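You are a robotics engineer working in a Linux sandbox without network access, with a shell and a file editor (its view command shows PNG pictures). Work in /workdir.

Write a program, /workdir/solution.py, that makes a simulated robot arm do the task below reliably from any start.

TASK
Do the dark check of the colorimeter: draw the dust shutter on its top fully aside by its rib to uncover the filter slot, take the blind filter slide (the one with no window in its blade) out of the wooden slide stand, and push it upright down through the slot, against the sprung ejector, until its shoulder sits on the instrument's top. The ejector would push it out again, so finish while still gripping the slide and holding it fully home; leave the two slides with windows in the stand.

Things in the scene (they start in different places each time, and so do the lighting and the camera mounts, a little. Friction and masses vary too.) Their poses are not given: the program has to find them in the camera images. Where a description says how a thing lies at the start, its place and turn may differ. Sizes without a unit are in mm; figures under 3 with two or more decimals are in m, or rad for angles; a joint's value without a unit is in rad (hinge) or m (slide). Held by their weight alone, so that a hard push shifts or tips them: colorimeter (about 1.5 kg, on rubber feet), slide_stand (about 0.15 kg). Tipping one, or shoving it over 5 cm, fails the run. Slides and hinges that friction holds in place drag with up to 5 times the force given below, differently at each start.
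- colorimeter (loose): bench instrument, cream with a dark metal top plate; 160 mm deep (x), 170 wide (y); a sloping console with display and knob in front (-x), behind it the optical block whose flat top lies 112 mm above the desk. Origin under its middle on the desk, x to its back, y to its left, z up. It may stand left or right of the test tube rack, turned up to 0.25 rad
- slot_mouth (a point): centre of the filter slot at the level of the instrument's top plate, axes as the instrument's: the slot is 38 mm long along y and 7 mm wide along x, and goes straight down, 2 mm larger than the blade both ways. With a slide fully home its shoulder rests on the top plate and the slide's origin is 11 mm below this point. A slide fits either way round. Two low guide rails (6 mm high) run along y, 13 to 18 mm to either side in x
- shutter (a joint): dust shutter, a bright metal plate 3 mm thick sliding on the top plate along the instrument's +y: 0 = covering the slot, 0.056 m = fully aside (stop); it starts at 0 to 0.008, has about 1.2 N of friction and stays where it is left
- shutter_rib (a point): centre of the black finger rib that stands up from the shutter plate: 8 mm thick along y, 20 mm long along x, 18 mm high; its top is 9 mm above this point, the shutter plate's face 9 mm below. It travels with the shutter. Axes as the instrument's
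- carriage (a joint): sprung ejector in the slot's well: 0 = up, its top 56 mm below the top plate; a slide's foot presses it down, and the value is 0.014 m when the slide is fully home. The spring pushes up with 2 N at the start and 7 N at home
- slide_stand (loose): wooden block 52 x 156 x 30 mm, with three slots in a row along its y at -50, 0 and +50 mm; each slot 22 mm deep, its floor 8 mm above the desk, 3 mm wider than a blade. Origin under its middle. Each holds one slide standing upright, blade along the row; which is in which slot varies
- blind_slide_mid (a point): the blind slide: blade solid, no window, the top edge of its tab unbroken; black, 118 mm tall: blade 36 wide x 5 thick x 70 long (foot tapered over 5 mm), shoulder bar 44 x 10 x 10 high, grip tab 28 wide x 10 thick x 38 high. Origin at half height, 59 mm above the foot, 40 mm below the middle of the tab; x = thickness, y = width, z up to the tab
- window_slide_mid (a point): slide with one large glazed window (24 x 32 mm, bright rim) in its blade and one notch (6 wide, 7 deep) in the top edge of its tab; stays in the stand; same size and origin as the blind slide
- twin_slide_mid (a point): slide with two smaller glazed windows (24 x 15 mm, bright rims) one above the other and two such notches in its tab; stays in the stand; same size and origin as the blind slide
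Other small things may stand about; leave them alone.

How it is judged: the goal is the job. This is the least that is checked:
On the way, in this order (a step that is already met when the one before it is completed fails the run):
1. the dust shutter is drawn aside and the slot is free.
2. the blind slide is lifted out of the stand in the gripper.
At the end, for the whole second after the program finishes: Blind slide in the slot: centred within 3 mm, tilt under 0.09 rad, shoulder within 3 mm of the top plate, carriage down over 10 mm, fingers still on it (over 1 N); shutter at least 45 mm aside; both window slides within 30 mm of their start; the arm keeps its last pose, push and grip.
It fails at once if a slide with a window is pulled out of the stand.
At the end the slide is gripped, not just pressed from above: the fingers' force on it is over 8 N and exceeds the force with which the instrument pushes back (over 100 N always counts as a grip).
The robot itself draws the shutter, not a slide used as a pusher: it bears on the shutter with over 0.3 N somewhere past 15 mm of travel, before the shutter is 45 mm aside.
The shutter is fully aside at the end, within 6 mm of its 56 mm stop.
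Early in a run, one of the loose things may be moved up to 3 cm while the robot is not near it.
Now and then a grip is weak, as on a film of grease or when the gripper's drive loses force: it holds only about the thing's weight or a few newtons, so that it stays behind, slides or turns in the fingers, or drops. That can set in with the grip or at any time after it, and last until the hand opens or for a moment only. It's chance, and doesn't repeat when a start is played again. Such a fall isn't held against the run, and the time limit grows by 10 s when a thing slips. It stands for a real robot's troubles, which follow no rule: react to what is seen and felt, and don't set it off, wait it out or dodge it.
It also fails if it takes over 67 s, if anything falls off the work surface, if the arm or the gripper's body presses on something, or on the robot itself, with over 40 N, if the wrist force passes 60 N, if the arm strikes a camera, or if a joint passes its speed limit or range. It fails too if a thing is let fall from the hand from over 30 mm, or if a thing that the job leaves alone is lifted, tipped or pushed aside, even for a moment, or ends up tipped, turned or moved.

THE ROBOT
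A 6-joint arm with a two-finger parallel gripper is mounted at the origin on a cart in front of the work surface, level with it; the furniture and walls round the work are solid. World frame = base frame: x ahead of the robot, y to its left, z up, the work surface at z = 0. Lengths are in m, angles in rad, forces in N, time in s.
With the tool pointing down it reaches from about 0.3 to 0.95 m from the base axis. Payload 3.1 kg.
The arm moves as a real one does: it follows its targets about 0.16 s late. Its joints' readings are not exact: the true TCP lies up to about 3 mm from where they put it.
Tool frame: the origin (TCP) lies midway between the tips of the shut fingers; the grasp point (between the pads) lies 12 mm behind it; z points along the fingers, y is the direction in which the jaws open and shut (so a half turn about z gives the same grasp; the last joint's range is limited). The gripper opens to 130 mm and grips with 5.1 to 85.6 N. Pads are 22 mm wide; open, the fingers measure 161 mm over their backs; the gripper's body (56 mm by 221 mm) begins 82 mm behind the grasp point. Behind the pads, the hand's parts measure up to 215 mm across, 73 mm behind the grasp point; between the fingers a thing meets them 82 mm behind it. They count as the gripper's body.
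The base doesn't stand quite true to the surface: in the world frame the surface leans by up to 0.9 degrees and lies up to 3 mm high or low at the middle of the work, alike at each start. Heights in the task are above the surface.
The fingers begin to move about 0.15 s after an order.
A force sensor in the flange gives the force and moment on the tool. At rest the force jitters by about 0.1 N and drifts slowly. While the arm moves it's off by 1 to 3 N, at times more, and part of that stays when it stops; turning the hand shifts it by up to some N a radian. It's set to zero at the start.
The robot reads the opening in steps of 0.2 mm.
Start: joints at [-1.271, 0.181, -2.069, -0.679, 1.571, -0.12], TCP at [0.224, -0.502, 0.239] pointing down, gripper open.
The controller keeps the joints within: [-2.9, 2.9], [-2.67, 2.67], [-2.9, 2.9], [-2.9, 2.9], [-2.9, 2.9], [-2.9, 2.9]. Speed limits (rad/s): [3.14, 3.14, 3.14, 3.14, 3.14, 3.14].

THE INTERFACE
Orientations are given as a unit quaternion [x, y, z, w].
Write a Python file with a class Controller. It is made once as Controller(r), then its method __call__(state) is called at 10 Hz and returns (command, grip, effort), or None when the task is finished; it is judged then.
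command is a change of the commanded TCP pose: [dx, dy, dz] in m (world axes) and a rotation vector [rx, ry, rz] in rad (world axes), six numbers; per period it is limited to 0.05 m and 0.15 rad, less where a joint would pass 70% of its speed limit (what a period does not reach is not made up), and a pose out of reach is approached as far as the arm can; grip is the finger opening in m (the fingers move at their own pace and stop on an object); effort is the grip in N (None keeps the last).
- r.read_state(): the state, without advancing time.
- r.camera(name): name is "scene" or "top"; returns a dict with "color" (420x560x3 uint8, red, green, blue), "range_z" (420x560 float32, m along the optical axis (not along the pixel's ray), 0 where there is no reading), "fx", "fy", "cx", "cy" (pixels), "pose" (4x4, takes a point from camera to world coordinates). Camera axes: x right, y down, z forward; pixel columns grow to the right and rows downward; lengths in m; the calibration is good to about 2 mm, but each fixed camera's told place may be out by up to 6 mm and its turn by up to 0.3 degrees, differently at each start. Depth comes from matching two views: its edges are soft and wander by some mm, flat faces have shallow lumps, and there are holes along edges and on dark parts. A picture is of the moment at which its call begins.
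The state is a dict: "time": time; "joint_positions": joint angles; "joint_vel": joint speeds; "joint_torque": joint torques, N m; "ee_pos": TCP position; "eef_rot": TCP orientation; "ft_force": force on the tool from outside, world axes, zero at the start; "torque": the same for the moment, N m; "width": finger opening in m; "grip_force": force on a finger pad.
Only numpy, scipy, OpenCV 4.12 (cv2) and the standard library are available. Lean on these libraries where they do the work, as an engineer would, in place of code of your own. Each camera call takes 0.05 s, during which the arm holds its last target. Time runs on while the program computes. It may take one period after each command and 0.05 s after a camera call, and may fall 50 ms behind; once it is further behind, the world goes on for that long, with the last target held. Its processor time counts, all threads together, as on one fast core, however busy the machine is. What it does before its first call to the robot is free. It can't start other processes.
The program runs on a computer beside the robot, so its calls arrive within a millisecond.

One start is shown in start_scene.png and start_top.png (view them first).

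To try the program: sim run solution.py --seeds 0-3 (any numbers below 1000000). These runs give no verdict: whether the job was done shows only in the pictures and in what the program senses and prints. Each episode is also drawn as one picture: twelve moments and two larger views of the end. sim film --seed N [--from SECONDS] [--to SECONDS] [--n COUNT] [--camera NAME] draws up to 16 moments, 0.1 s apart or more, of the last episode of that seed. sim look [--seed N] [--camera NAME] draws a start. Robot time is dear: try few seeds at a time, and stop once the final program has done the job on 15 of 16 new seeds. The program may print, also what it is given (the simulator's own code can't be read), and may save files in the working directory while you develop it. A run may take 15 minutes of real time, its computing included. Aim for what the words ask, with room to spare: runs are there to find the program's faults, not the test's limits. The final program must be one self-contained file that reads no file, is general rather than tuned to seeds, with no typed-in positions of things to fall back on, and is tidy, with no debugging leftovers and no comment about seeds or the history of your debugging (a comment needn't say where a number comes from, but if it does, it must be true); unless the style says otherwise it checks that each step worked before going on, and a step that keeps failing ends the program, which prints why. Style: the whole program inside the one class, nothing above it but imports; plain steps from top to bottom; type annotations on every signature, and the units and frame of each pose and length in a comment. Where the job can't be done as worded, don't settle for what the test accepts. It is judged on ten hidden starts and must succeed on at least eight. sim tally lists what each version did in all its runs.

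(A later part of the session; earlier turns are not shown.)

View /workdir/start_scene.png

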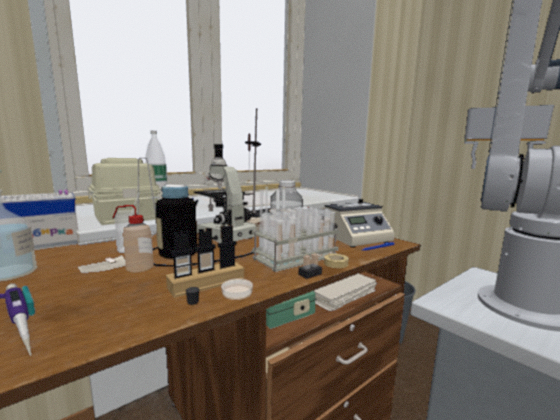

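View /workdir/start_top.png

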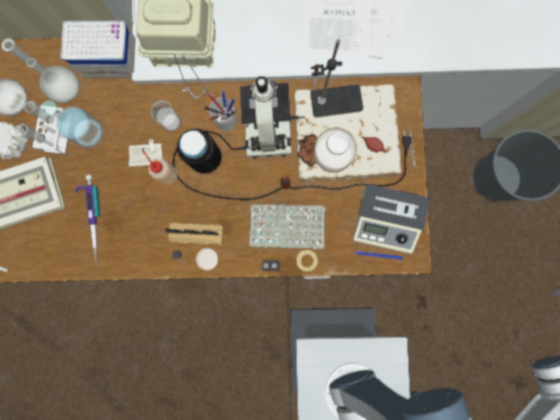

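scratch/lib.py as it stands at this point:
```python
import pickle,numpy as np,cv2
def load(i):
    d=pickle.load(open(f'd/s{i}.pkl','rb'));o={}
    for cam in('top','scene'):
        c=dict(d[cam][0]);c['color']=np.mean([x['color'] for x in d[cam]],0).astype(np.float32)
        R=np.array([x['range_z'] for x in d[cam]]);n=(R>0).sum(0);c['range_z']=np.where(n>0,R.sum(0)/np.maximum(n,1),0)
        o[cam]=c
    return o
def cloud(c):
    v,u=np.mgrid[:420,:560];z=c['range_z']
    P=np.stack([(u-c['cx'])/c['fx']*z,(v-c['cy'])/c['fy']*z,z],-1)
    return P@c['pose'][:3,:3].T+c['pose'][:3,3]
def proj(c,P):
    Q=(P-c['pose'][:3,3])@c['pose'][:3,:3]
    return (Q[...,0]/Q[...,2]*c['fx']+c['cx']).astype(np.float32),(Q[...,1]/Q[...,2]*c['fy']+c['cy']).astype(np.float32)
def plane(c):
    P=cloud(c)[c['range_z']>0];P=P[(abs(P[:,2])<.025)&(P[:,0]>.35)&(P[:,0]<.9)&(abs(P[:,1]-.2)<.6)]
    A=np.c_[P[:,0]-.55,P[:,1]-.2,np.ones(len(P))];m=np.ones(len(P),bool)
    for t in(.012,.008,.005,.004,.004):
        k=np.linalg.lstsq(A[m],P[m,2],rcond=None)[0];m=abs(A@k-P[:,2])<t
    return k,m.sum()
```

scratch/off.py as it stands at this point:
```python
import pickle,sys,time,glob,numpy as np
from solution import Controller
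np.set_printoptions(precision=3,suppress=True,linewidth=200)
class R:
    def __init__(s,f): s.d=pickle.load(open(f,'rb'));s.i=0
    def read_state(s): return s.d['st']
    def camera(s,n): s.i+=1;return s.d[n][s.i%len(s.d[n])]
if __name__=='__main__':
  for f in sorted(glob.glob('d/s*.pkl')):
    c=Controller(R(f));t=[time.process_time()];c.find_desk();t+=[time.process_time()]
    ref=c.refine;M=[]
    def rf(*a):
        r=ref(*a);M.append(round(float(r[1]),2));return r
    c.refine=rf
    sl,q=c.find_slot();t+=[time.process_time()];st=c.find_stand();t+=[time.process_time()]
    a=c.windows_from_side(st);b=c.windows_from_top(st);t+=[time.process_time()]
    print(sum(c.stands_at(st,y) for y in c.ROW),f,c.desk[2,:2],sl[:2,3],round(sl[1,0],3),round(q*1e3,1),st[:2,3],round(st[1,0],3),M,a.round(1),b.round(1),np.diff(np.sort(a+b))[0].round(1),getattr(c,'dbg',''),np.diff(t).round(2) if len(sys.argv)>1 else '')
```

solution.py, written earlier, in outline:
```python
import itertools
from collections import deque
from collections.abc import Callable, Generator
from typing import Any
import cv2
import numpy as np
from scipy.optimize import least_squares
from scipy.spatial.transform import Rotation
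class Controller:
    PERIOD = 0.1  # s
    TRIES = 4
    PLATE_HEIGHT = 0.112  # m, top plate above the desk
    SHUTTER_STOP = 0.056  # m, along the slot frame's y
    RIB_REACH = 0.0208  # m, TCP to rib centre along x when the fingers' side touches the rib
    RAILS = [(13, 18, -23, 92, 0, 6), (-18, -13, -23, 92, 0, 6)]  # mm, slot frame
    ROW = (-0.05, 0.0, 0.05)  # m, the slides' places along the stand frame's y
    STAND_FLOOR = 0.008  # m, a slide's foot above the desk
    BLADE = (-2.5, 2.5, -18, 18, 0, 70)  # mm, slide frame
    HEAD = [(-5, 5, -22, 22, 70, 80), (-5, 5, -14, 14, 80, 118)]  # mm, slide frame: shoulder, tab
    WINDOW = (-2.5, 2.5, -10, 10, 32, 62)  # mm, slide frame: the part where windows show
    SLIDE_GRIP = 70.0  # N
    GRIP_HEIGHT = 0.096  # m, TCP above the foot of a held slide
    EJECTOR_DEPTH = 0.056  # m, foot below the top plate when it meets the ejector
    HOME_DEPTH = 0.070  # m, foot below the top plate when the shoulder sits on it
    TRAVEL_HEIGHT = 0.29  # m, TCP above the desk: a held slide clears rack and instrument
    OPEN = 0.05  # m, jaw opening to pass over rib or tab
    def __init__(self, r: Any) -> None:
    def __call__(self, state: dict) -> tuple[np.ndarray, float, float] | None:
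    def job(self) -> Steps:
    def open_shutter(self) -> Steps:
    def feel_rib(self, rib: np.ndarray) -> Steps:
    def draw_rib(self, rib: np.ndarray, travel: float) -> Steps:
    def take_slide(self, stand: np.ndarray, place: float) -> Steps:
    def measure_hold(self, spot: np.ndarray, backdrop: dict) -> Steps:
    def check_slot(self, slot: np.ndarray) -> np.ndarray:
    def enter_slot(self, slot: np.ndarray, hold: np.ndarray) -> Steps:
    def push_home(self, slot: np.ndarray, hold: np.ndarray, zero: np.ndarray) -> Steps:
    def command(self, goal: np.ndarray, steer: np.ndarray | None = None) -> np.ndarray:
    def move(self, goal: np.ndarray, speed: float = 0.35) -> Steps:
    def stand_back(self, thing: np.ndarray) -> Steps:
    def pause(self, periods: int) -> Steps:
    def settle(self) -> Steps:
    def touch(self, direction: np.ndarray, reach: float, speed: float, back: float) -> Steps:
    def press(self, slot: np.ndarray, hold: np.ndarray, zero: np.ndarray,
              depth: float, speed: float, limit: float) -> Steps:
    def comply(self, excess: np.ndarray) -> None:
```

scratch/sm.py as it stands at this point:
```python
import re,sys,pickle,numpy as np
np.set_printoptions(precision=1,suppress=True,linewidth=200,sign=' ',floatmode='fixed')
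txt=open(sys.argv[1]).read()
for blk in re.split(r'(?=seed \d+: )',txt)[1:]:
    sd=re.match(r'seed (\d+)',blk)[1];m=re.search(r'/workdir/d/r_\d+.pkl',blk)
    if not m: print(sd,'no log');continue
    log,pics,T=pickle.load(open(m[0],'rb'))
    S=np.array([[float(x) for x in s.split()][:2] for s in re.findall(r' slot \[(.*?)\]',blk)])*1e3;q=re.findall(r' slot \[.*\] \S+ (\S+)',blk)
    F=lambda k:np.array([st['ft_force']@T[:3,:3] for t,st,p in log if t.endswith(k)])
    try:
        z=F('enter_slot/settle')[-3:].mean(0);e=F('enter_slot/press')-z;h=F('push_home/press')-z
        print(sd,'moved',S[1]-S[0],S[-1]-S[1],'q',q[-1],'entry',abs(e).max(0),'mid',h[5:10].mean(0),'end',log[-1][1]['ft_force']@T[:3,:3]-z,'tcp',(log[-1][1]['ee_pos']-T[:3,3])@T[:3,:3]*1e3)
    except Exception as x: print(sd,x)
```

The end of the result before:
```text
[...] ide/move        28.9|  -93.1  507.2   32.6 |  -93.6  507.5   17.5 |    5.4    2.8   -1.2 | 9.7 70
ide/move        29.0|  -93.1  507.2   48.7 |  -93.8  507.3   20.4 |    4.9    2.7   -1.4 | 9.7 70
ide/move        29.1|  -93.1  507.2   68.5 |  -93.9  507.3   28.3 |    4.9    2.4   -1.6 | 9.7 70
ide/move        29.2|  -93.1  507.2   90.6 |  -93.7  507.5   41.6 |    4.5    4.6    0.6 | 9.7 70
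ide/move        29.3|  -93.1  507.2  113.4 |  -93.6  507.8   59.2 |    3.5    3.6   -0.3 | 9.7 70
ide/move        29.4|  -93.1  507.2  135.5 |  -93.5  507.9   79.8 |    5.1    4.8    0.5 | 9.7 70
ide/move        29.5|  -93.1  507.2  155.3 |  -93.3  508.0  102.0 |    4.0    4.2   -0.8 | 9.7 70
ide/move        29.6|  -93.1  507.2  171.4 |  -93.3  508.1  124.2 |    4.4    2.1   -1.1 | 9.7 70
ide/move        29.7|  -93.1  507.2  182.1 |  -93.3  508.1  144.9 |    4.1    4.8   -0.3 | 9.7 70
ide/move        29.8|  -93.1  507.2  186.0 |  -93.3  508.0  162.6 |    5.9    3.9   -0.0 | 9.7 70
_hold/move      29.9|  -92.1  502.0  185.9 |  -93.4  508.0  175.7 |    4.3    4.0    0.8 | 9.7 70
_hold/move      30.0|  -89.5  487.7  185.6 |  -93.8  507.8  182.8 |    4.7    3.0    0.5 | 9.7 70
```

```bash
cd /workdir; sim tally | tail -3
```

```text
version 12, solution.py: 16 runs, on seeds 200-215; peak wrist force 26 N, highest fall 0 mm, largest shift of a thing to be left alone 21 mm
version 13, dev.py: 3 runs, on seeds 9,203,210; peak wrist force 25 N, highest fall 0 mm, largest shift of a thing to be left alone 20 mm
The program as it stands hasn't run.
```

```bash
cd /workdir; cat > scratch/st.py <<'E'
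import re,sys,pickle,numpy as np,cv2
sys.path.insert(0,'/workdir');sys.path.insert(0,'/workdir/scratch')
from lib import proj
rows=[]
for blk in re.split(r'(?=seed \d+: )',open(sys.argv[1]).read())[1:]:
    log,pics,T=pickle.load(open(re.search(r'/workdir/d/r_\d+.pkl',blk)[0],'rb'));p=np.array(re.search(r'stand \[(.*?)\]',blk)[1].split(),float)
    P=[x[2] for x in pics if x[0]=='top'];u,v=map(int,proj(P[0],p+[0,0,.05]));A=[x['color'][v-18:v+18,u-38:u+38,::-1].astype(int) for x in(P[0],P[-1])]
    A.append(128+2*(A[1]-A[0]))
    r=np.hstack([cv2.resize(np.clip(a,0,255).astype(np.uint8),None,fx=4,fy=4,interpolation=cv2.INTER_CUBIC) for a in A]);cv2.putText(r,blk[5:9],(0,15),0,.5,(0,0,255));rows.append(r)
if len(rows)%2: rows.append(rows[0]*0)
cv2.imwrite('/workdir/scratch/a.png',np.vstack([np.hstack(rows[i:i+2]) for i in range(0,len(rows),2)]))
E
cat r4.log scratch/r1.log > scratch/all.log; python3 scratch/st.py scratch/all.log
```

View /workdir/scratch/a.png

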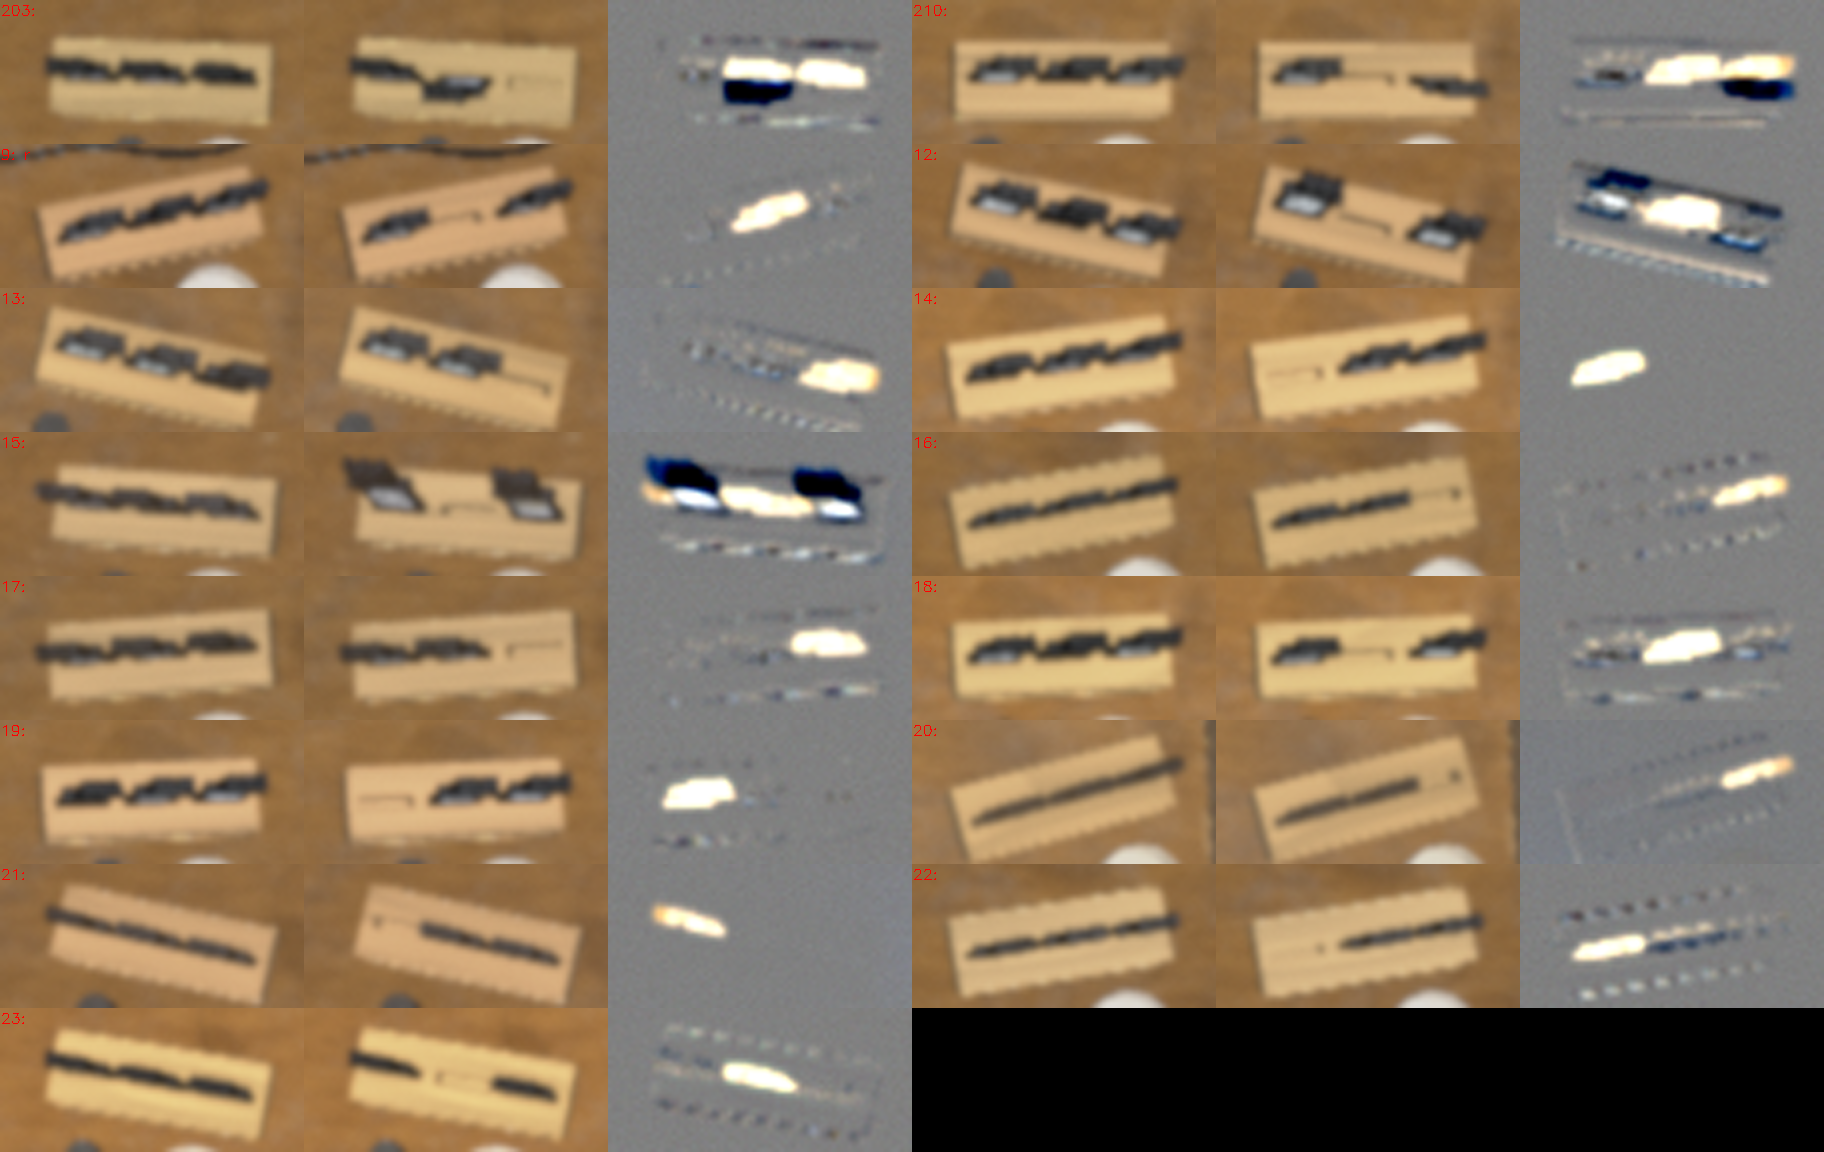

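```bash
cd /workdir; cat > scratch/yaw.py <<'E'
import re,sys,pickle,glob,numpy as np,cv2
sys.path.insert(0,'/workdir')
from solution import Controller
from scipy.optimize import least_squares
from scipy import ndimage as ni
class R2:
    def read_state(s): return s.st
    def camera(s,n): return s.v
rows=[]
for blk in re.split(r'(?=seed \d+: )',open(sys.argv[1]).read())[1:]:
    log,pics,T=pickle.load(open(re.search(r'/workdir/d/r_\d+.pkl',blk)[0],'rb'));r=R2();r.st=log[0][1];c=Controller(r)
    P=[x for x in pics if x[0]=='top'];r.v=P[0][2];c.find_desk();st=c.find_stand()
    def pic(x): r.v=x[2];c.state=x[1];return c.picture('top',1)
    a,b=pic(P[0]),pic(P[-1])
    X,Y=np.meshgrid(np.r_[-34:-17:1.],np.r_[-75:76:2.]);X=np.r_[X,X];Y=np.r_[Y,Y]
    def S(v,d):
        uv=c.project(v,c.place(st,np.dstack([X+d[0]+d[1]*Y/50,Y,X*0+30])/1e3));return ni.map_coordinates(v['grey'],[uv[...,1],uv[...,0]],order=3)
    A=S(a,[0,0]);f=least_squares(lambda d:(S(b,d+0)-A).ravel(),[.1,.1],diff_step=None,jac=lambda d:np.stack([(S(b,d+e)-S(b,d-e)).ravel()/.4 for e in .2*np.eye(2)],1),loss='soft_l1')
    o=[];row=[]
    for x in (P[3],P[5]):
        v=pic(x);H=c.tool()@c.grasp()
        gx,gy=np.mgrid[60:-60:-1.,130:-130:-1.]
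        uv=c.project(v,c.place(H,np.dstack([gx,gy,gx*0+float(sys.argv[2])])/1e3)).astype(np.float32)
        row.append(cv2.remap(x[2]['color'],uv,None,cv2.INTER_CUBIC)[...,::-1])
    rows.append(np.hstack(row));print(blk[5:9],'side %+.2f'%st[1,3],'shift',f.x.round(2))
if len(rows)%3: rows+=[rows[0]*0]*(3-len(rows)%3)
cv2.imwrite('/workdir/scratch/a.png',np.vstack([np.hstack(rows[i:i+3]) for i in range(0,len(rows),3)]))
E
python3 scratch/yaw.py scratch/all.log 200
```

View /workdir/scratch/a.png

```text
203: side +0.41 shift [-1.29  0.76]
210: side -0.11 shift [-0.45  0.29]
9: r side -0.08 shift [-0.11  0.11]
12:  side -0.10 shift [-3.    0.67]
13:  side -0.09 shift [-0.88  0.61]
14:  side -0.08 shift [0.   0.01]
15:  side +0.51 shift [-1.37  0.17]
16:  side -0.07 shift [-0.37  0.41]
17:  side +0.47 shift [-0.43  0.47]
18:  side -0.10 shift [-0.64  0.12]
19:  side -0.06 shift [-0.01 -0.07]
20:  side -0.13 shift [0.08 0.17]
21:  side +0.46 shift [0.   0.04]
22:  side -0.08 shift [-0.73 -0.5 ]
23:  side +0.40 shift [0.51 0.11]
```

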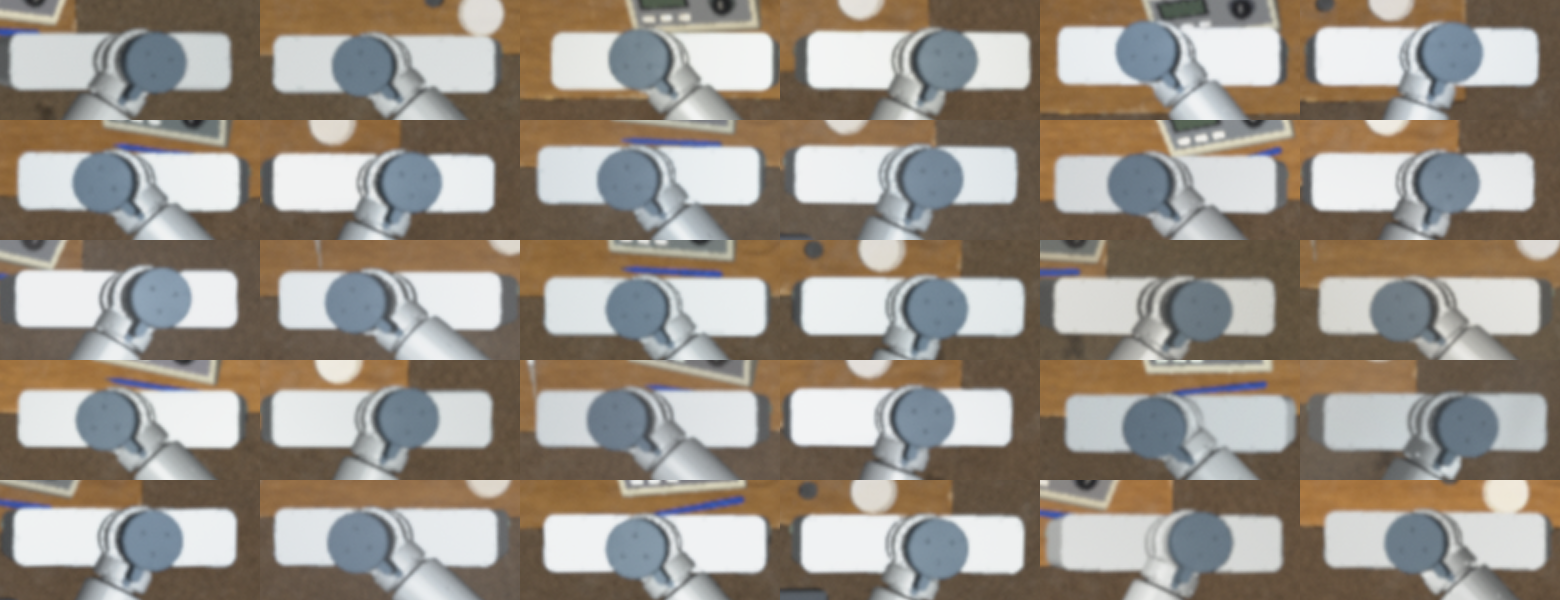

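```bash
cd /workdir; python3 - <<'E'
s=open('scratch/yaw.py').read()
s=s.replace("    rows.append(np.hstack(row))","""    for I in row:
        x=np.arange(60,-60,-1.);oo=[]
        for sl in(np.s_[40:62],np.s_[198:220]):
            pr=np.median(I[:,sl,0].astype(float),1);g=ni.gaussian_filter1d(pr,1.5,order=1)
            xs=np.arange(-18,18,.05);f1=lambda t:np.interp(-t,-x,ni.gaussian_filter1d(g,.5))
            k=xs[np.argmax(f1(xs+28)-f1(xs-28))]
            w=lambda c,sg:(lambda m:(np.maximum(sg*g[m],0)**2@x[m])/(np.maximum(sg*g[m],0)**2).sum())(abs(x-c)<7)
            oo+=[w(k+28,1),w(k-28,-1)]
        o.append(np.mean(oo));o.append(oo[0]-oo[1])
    print(np.round(o,1),'delta %.1f'%(o[2]-o[0]),re.findall(r'bias \\[(.*?)\\]',blk)[0].split()[0],'v %.3f'%abs(P[5][1]['joint_vel']).max(),end=' ')
    rows.append(np.hstack(row))""")
open('scratch/yaw.py','w').write(s)
E
python3 scratch/yaw.py scratch/all.log 200
```

```text
[-1.  56.9 -3.9 57.2] delta -2.8 3.8 v 0.020 203: side +0.41 shift [-1.29  0.76]
[-1.  57.6  0.2 57.9] delta 1.2 0.4 v 0.029 210: side -0.11 shift [-0.45  0.29]
[ 4.5 58.4  3.9 58.7] delta -0.7 -2.6 v 0.028 9: r side -0.08 shift [-0.11  0.11]
[-1.  57.3 -2.3 58. ] delta -1.4 3.1 v 0.027 12:  side -0.10 shift [-3.    0.67]
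[ 5.2 57.5  5.6 57.4] delta 0.3 -4.8 v 0.036 13:  side -0.09 shift [-0.88  0.61]
[-3.7 57.5 -1.5 58.2] delta 2.2 5.8 v 0.026 14:  side -0.08 shift [0.   0.01]
[ 1.3 56.3 -0.  57.6] delta -1.3 1.1 v 0.024 15:  side +0.51 shift [-1.37  0.17]
[-6.  57.7 -5.8 58.2] delta 0.2 7.6 v 0.040 16:  side -0.07 shift [-0.37  0.41]
[-5.8 56.4 -5.5 56.7] delta 0.4 7.8 v 0.024 17:  side +0.47 shift [-0.43  0.47]
[ 1.5 57.3  1.5 57.2] delta -0.0 -0.1 v 0.032 18:  side -0.10 shift [-0.64  0.12]
[ 1.8 56.4  3.1 57.5] delta 1.4 0.6 v 0.030 19:  side -0.06 shift [-0.01 -0.07]
[-3.2 57.  -1.4 57. ] delta 1.8 4.8 v 0.028 20:  side -0.13 shift [0.08 0.17]
[ 3.6 58.8  3.3 57.3] delta -0.3 -1.7 v 0.025 21:  side +0.46 shift [0.   0.04]
[-3.  58.4 -3.6 58.2] delta -0.5 4.2 v 0.036 22:  side -0.08 shift [-0.73 -0.5 ]
[-2.8 56.5 -0.1 56.9] delta 2.7 4.2 v 0.023 23:  side +0.40 shift [0.51 0.11]
```

```bash
cd /workdir; sim film --seed 203 --from 24.8 --to 29.3 --n 16; python3 - <<'E'
import cv2,numpy as np,glob,os
f=max(glob.glob('/workdir/pics/part_*_203.png'),key=os.path.getmtime);I=cv2.imread(f);print(I.shape)
T=[]
for i in range(4):
  for j in range(4):
    a=I[i*225:(i+1)*225,j*300:(j+1)*300];c=cv2.resize((255*(a[110:170,85:150]/255)**.6).astype(np.uint8),None,fx=6,fy=6,interpolation=cv2.INTER_CUBIC);c[:14,:80]=a[:14,:80];T.append(c)
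cv2.imwrite('/workdir/scratch/a.png',np.vstack([np.hstack(T[i:i+4]) for i in range(0,16,4)]))
E
```

View /workdir/scratch/a.png

```text
picture: /workdir/pics/part_3_203.png
(900, 1200, 3)
```

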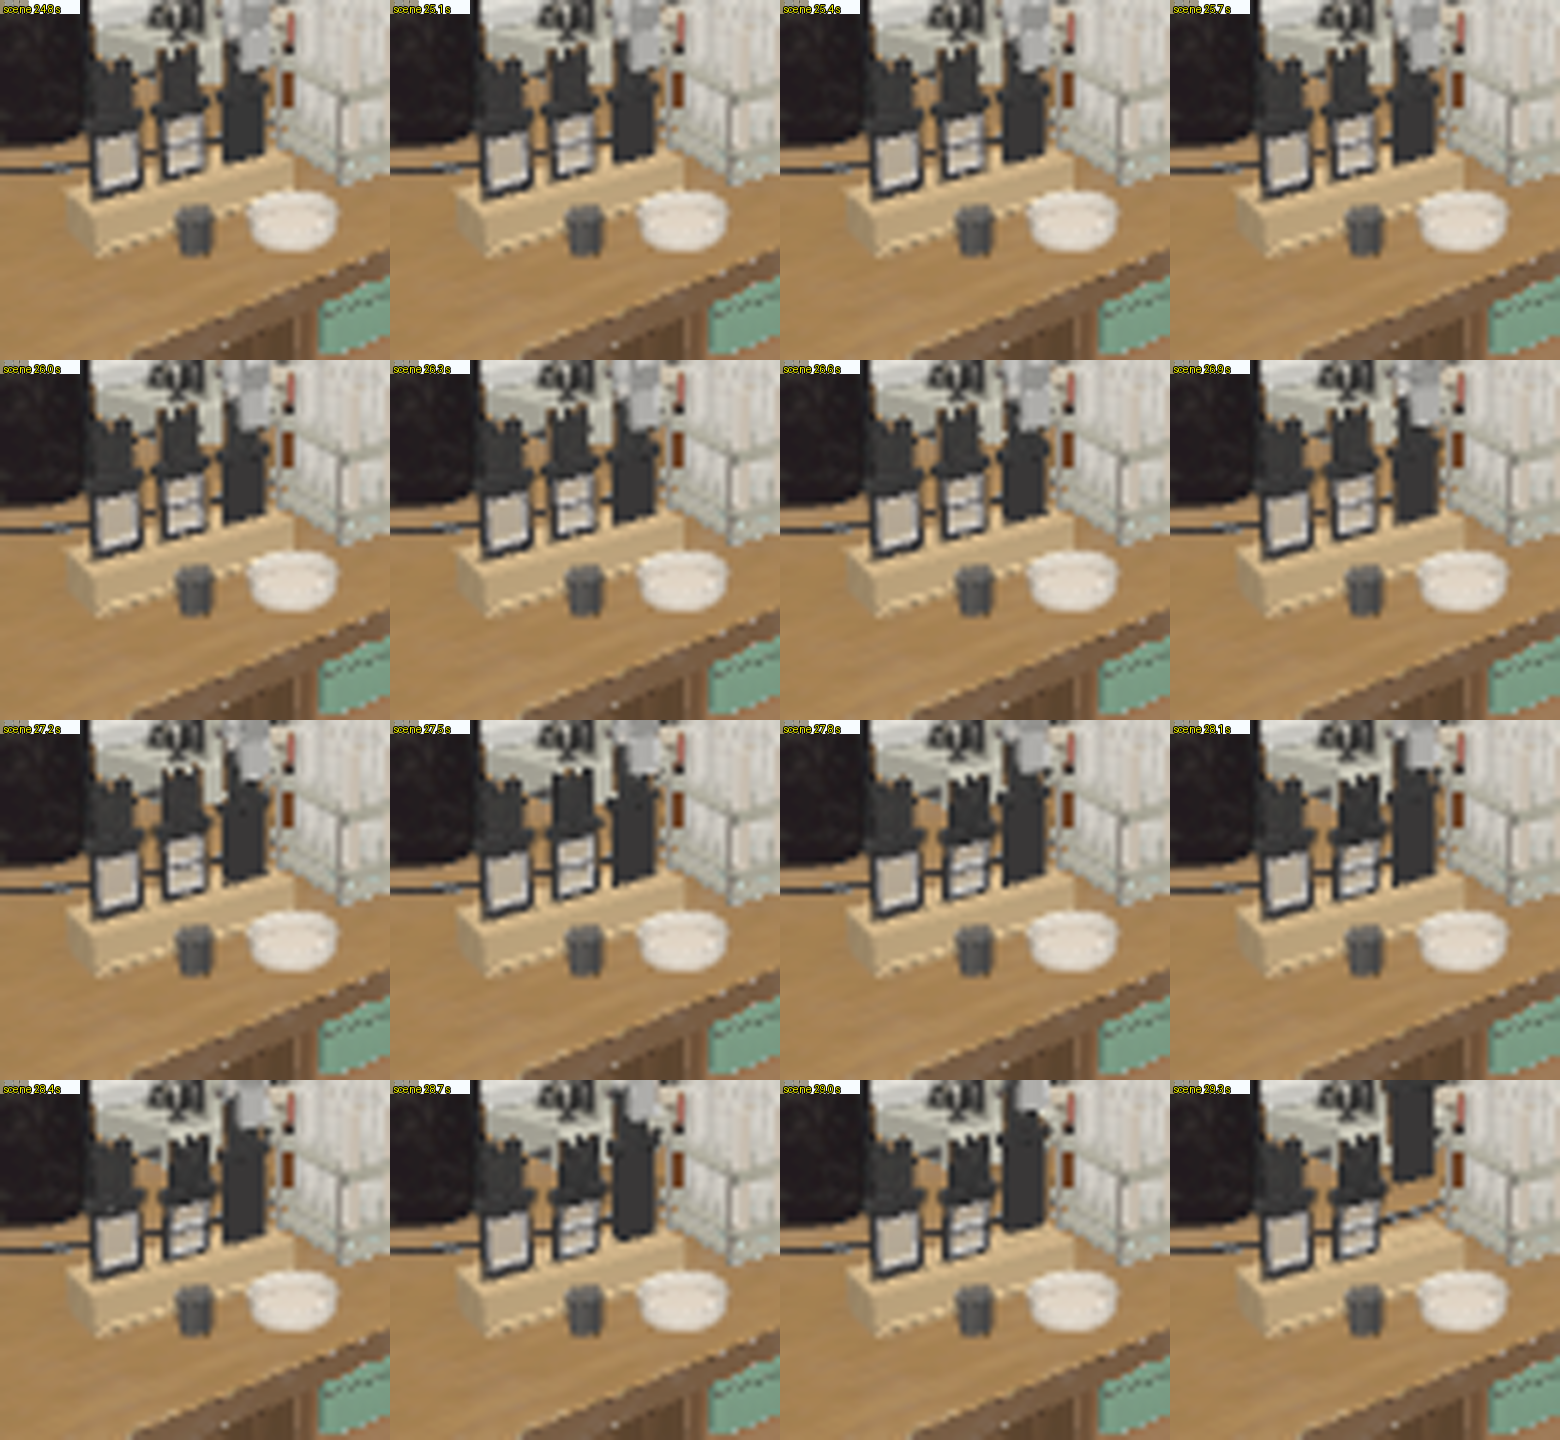

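```bash
cd /workdir; python3 - <<'E'
import re,pickle,numpy as np
np.set_printoptions(precision=1,suppress=True,linewidth=220,sign=' ',floatmode='fixed')
for f in re.findall(r'/workdir/d/r_\d+.pkl',open('r4.log').read()):
    log,pics,T=pickle.load(open(f,'rb'))
    i=[k for k,l in enumerate(log) if l[0].endswith('take_slide/pause')];L=log[i[0]:i[-1]+30]
    F=np.array([l[1]['ft_force'] for l in L]);F-=F[:15].mean(0);P=np.array([l[1]['ee_pos'] for l in L]);P=(P-P[15])*1e3
    print('w ',np.array([l[1]['width']*1e3 for l in L])[18:]%10);print('fx',F[18:,0]);print('fy',F[18:,1]);print('fz',F[18:,2]);print('x ',P[18:,0]);print('z ',P[18:,2]%10,'\n')
E
```

```text
w  [ 1.4  1.3  1.1  1.1  0.9  0.7  0.7  0.5  0.3  0.3  0.1  0.1  0.1  9.9  9.9  9.7  9.7  9.7  9.7  9.7  9.7  9.7  9.7  9.7  9.7  9.7  9.7  9.7  9.7  9.7  9.7  9.7  9.7  9.7  9.7  9.7  9.7  9.7  9.7  9.7  9.7  9.7]
fx [ 0.1  0.2 -0.0 -0.0 -0.0 -0.1 -0.1 -0.1 -0.1  0.2  0.5  0.5  0.3  0.5  0.5  0.1  0.2  0.0 -0.0 -0.3 -0.2 -0.2 -0.0  0.7  0.3 -0.2 -0.3  0.2 -0.7  0.1  0.3  0.1  0.3 -0.2 -0.2  0.1 -0.1  0.1  0.3 -0.3 -0.1 -0.3]
fy [ 0.2 -0.1  0.1  0.0 -0.2  0.3 -0.1  0.0  0.3  0.1  0.1  0.1  0.1 -0.0  0.1  0.0 -0.1  0.1 -0.1 -0.1 -0.5 -0.3 -0.3  0.4  0.2  0.2 -0.2  0.0 -0.3  0.1 -0.2 -0.1 -0.4 -0.6 -0.4 -0.3 -0.1  0.2 -0.3 -0.0  0.0  0.1]
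fz [-0.0  0.0  0.2  0.0  0.1  0.1  0.2 -0.1  0.1 -0.1 -0.4 -0.3  0.2 -0.1 -0.1 -0.0  0.3 -0.1  0.4  0.2  0.3  0.0  0.1 -0.4 -0.8 -0.5 -0.4 -0.5 -1.0 -0.6 -0.8 -0.7 -0.6 -0.6 -0.6 -1.0 -0.5 -0.4 -0.8 -0.6 -0.6 -0.8]
x  [-0.0 -0.0 -0.0  0.0 -0.0 -0.0 -0.0  0.0  0.0  0.0  0.1  0.0  0.0  0.0  0.1  0.0  0.0  0.0  0.0  0.0  0.0  0.0  0.0 -0.1 -0.6 -1.0 -0.9 -0.5 -0.3 -0.1 -0.0  0.0  0.1  0.1  0.1  0.1  0.1  0.1  0.1  0.2  0.1  0.1]
z  [ 10.0   0.0  10.0   0.0  10.0  10.0  10.0  10.0   0.0   0.0   0.0   0.0   0.0   0.0   0.0   0.0   0.0   0.0   0.0   0.0   0.0   0.0   0.0   0.0   0.4   1.3   2.6   4.1   5.4   6.7   7.9   9.1   0.2   1.3   2.3   3.2
   4.1   4.8   5.3   5.7   5.9   6.5] 

w  [ 1.4  1.3  1.1  1.1  0.9  0.7  0.7  0.5  0.3  0.3  0.1  0.1  9.9  9.9  9.9  9.7  9.7  9.7  9.7  9.7  9.7  9.7  9.7  9.7  9.7  9.7  9.7  9.7  9.7  9.7  9.7  9.7  9.7  9.7  9.7  9.7  9.7  9.7  9.7  9.7  9.7  9.7]
fx [ 0.1  0.2  0.0  0.0  0.2 -0.1  0.2 -0.0  0.0  0.0  0.0  0.1 -0.1  0.1  0.1 -0.1  0.1 -0.1  0.2  0.1 -0.3 -0.0  0.2  0.3  1.1  0.0 -0.2 -0.4  0.1 -0.4 -0.2 -0.2 -0.3 -0.8 -0.5 -0.3  0.1 -0.4 -0.0 -0.1  0.1  0.2]
fy [-0.0  0.2 -0.0 -0.0  0.2  0.0 -0.1  0.1  0.3  0.2 -0.1  0.1 -0.1 -0.1  0.1  0.1 -0.2 -0.1  0.1 -0.0  0.3  0.1 -0.0  0.3  0.2  0.1 -0.1  0.5  0.3 -0.1 -0.4  0.2  0.4  0.0  0.3 -0.3  0.1  0.1  0.2 -0.1 -0.0 -0.1]
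fz [ 0.1  0.1  0.0  0.0  0.1 -0.2  0.1  0.0 -0.1 -0.1 -0.0 -0.1 -0.1  0.2 -0.1  0.2  0.1  0.1  0.2  0.3  0.0  0.2  0.1 -1.0 -0.7 -1.1 -0.8 -0.4 -0.8 -0.2 -0.7 -1.0 -0.9 -0.9 -0.4 -0.4 -0.9 -0.8 -0.5 -0.6 -0.8 -1.2]
x  [ 0.0  0.0  0.0 -0.0  0.0  0.0 -0.0 -0.0  0.0 -0.0  0.0  0.0  0.0  0.0  0.0  0.0  0.0  0.0  0.0  0.0 -0.0  0.0  0.0 -0.4 -0.8 -1.2 -0.9 -0.5 -0.3 -0.2 -0.1 -0.0  0.0  0.0  0.1  0.1  0.1  0.1  0.1  0.1  0.1  0.0]
z  [  0.0   0.0   0.0  10.0   0.0   0.0  10.0  10.0   0.0   0.0   0.0   0.0   0.0   0.0   0.0   0.0   0.0   0.0   0.0   0.0   0.0   0.0   0.0   0.1   0.7   1.5   2.9   4.2   5.5   6.7   7.9   9.1   0.2   1.3   2.3   3.2
   4.1   4.8   5.3   5.7   5.9   6.5] 

w  [ 1.4  1.3  1.1  1.1  0.9  0.7  0.7  0.5  0.3  0.3  0.1  0.1  9.9  9.9  9.9  9.7  9.7  9.9  9.9  0.1  0.1  0.1  0.1  0.1  0.1  0.1  9.7  9.7  9.7  9.7  9.7  9.7  9.7  9.7  9.7  9.7  9.7  9.7  9.7  9.7  9.7  9.7]
fx [-0.3 -0.2 -0.1 -0.2 -0.1 -0.2 -0.1 -0.0 -0.2  0.1 -0.1 -0.0 -0.3 -0.1 -0.1  0.0 -0.1 -0.4 -0.2 -0.1 -0.0  0.0 -0.2 -0.4  0.3 -0.4 -0.0 -0.2  0.2 -0.1  0.6  0.7  0.1 -0.2  0.5  0.2  0.7  0.5  0.3  0.0  0.1 -0.2]
fy [-0.0  0.0  0.1 -0.1  0.2  0.1  0.3  0.2 -0.1  0.2  0.1  0.1  0.1  0.1  0.1 -0.1  0.1 -0.1  0.1  0.1  0.1  0.1  0.3 -0.1 -0.4  0.0 -0.4  0.2  0.5  0.2  0.2  0.5 -0.2 -0.2  0.2  0.3  0.4  0.0  0.6  0.2  0.3  0.5]
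fz [-0.1  0.1  0.0 -0.1 -0.0 -0.2 -0.1  0.1  0.2 -0.3  0.1 -0.1  0.0  0.0 -0.0  0.1  0.2 -0.2 -0.2 -0.0 -0.1  0.0  0.0 -0.4  0.0 -0.4 -0.5 -0.6 -0.8 -0.9 -0.3 -0.9 -0.7 -0.7 -1.1 -0.8 -0.5 -0.8 -0.9 -0.8 -0.8 -0.7]
x  [ 0.0  0.0  0.0 -0.0  0.0  0.0  0.0  0.0 -0.0  0.0  0.0  0.0  0.0  0.0  0.0  0.0  0.0  0.0  0.0  0.0  0.0  0.0  0.0 -0.3 -0.7 -1.0 -0.8 -0.5 -0.3 -0.1 -0.0  0.0  0.1  0.1  0.1  0.1  0.1  0.1  0.2  0.2  0.1  0.1]
z  [ 10.0  10.0  10.0  10.0   0.0  10.0  10.0  10.0  10.0  10.0   0.0   0.0   0.0   0.0   0.0   0.0   0.0   0.0  10.0  10.0  10.0  10.0  10.0   0.0   0.6   1.5   2.8   4.1   5.5   6.7   7.9   9.1   0.2   1.3   2.3   3.2
   4.1   4.8   5.3   5.7   5.9   6.5]
```

```bash
cd /workdir; python3 - <<'E'
import sys,glob,pickle;sys.path.insert(0,'scratch');sys.path.insert(0,'.')
from off import *
o=[]
for f in sorted(glob.glob('d/s1??.pkl')):
    c=Controller(R(f));c.find_desk();v=c.picture('top',1);P=c.local(c.desk,c.cloud(v));r=[]
    for y0,y1 in((.36,.5),(-.05,.12)):
        m=(P[...,0]>.6)&(P[...,0]<.78)&(P[...,1]>y0)&(P[...,1]<y1)&(P[...,2]>.18)&(P[...,2]<.22)&(v['range_z']>0);Q=P[m]
        r+=[np.percentile(Q[:,2],70),np.percentile(Q[:,0],1),np.median(Q[:,0])]
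    o.append(r+[c.find_stand()[0,3]])
o=np.array(o);print(o.mean(0),o.std(0),o[:,-1].max())
E
```

```text
[0.192 0.66  0.689 0.19  0.658 0.682 0.513] [0.001 0.005 0.005 0.001 0.005 0.005 0.032] 0.5662386555336347
```

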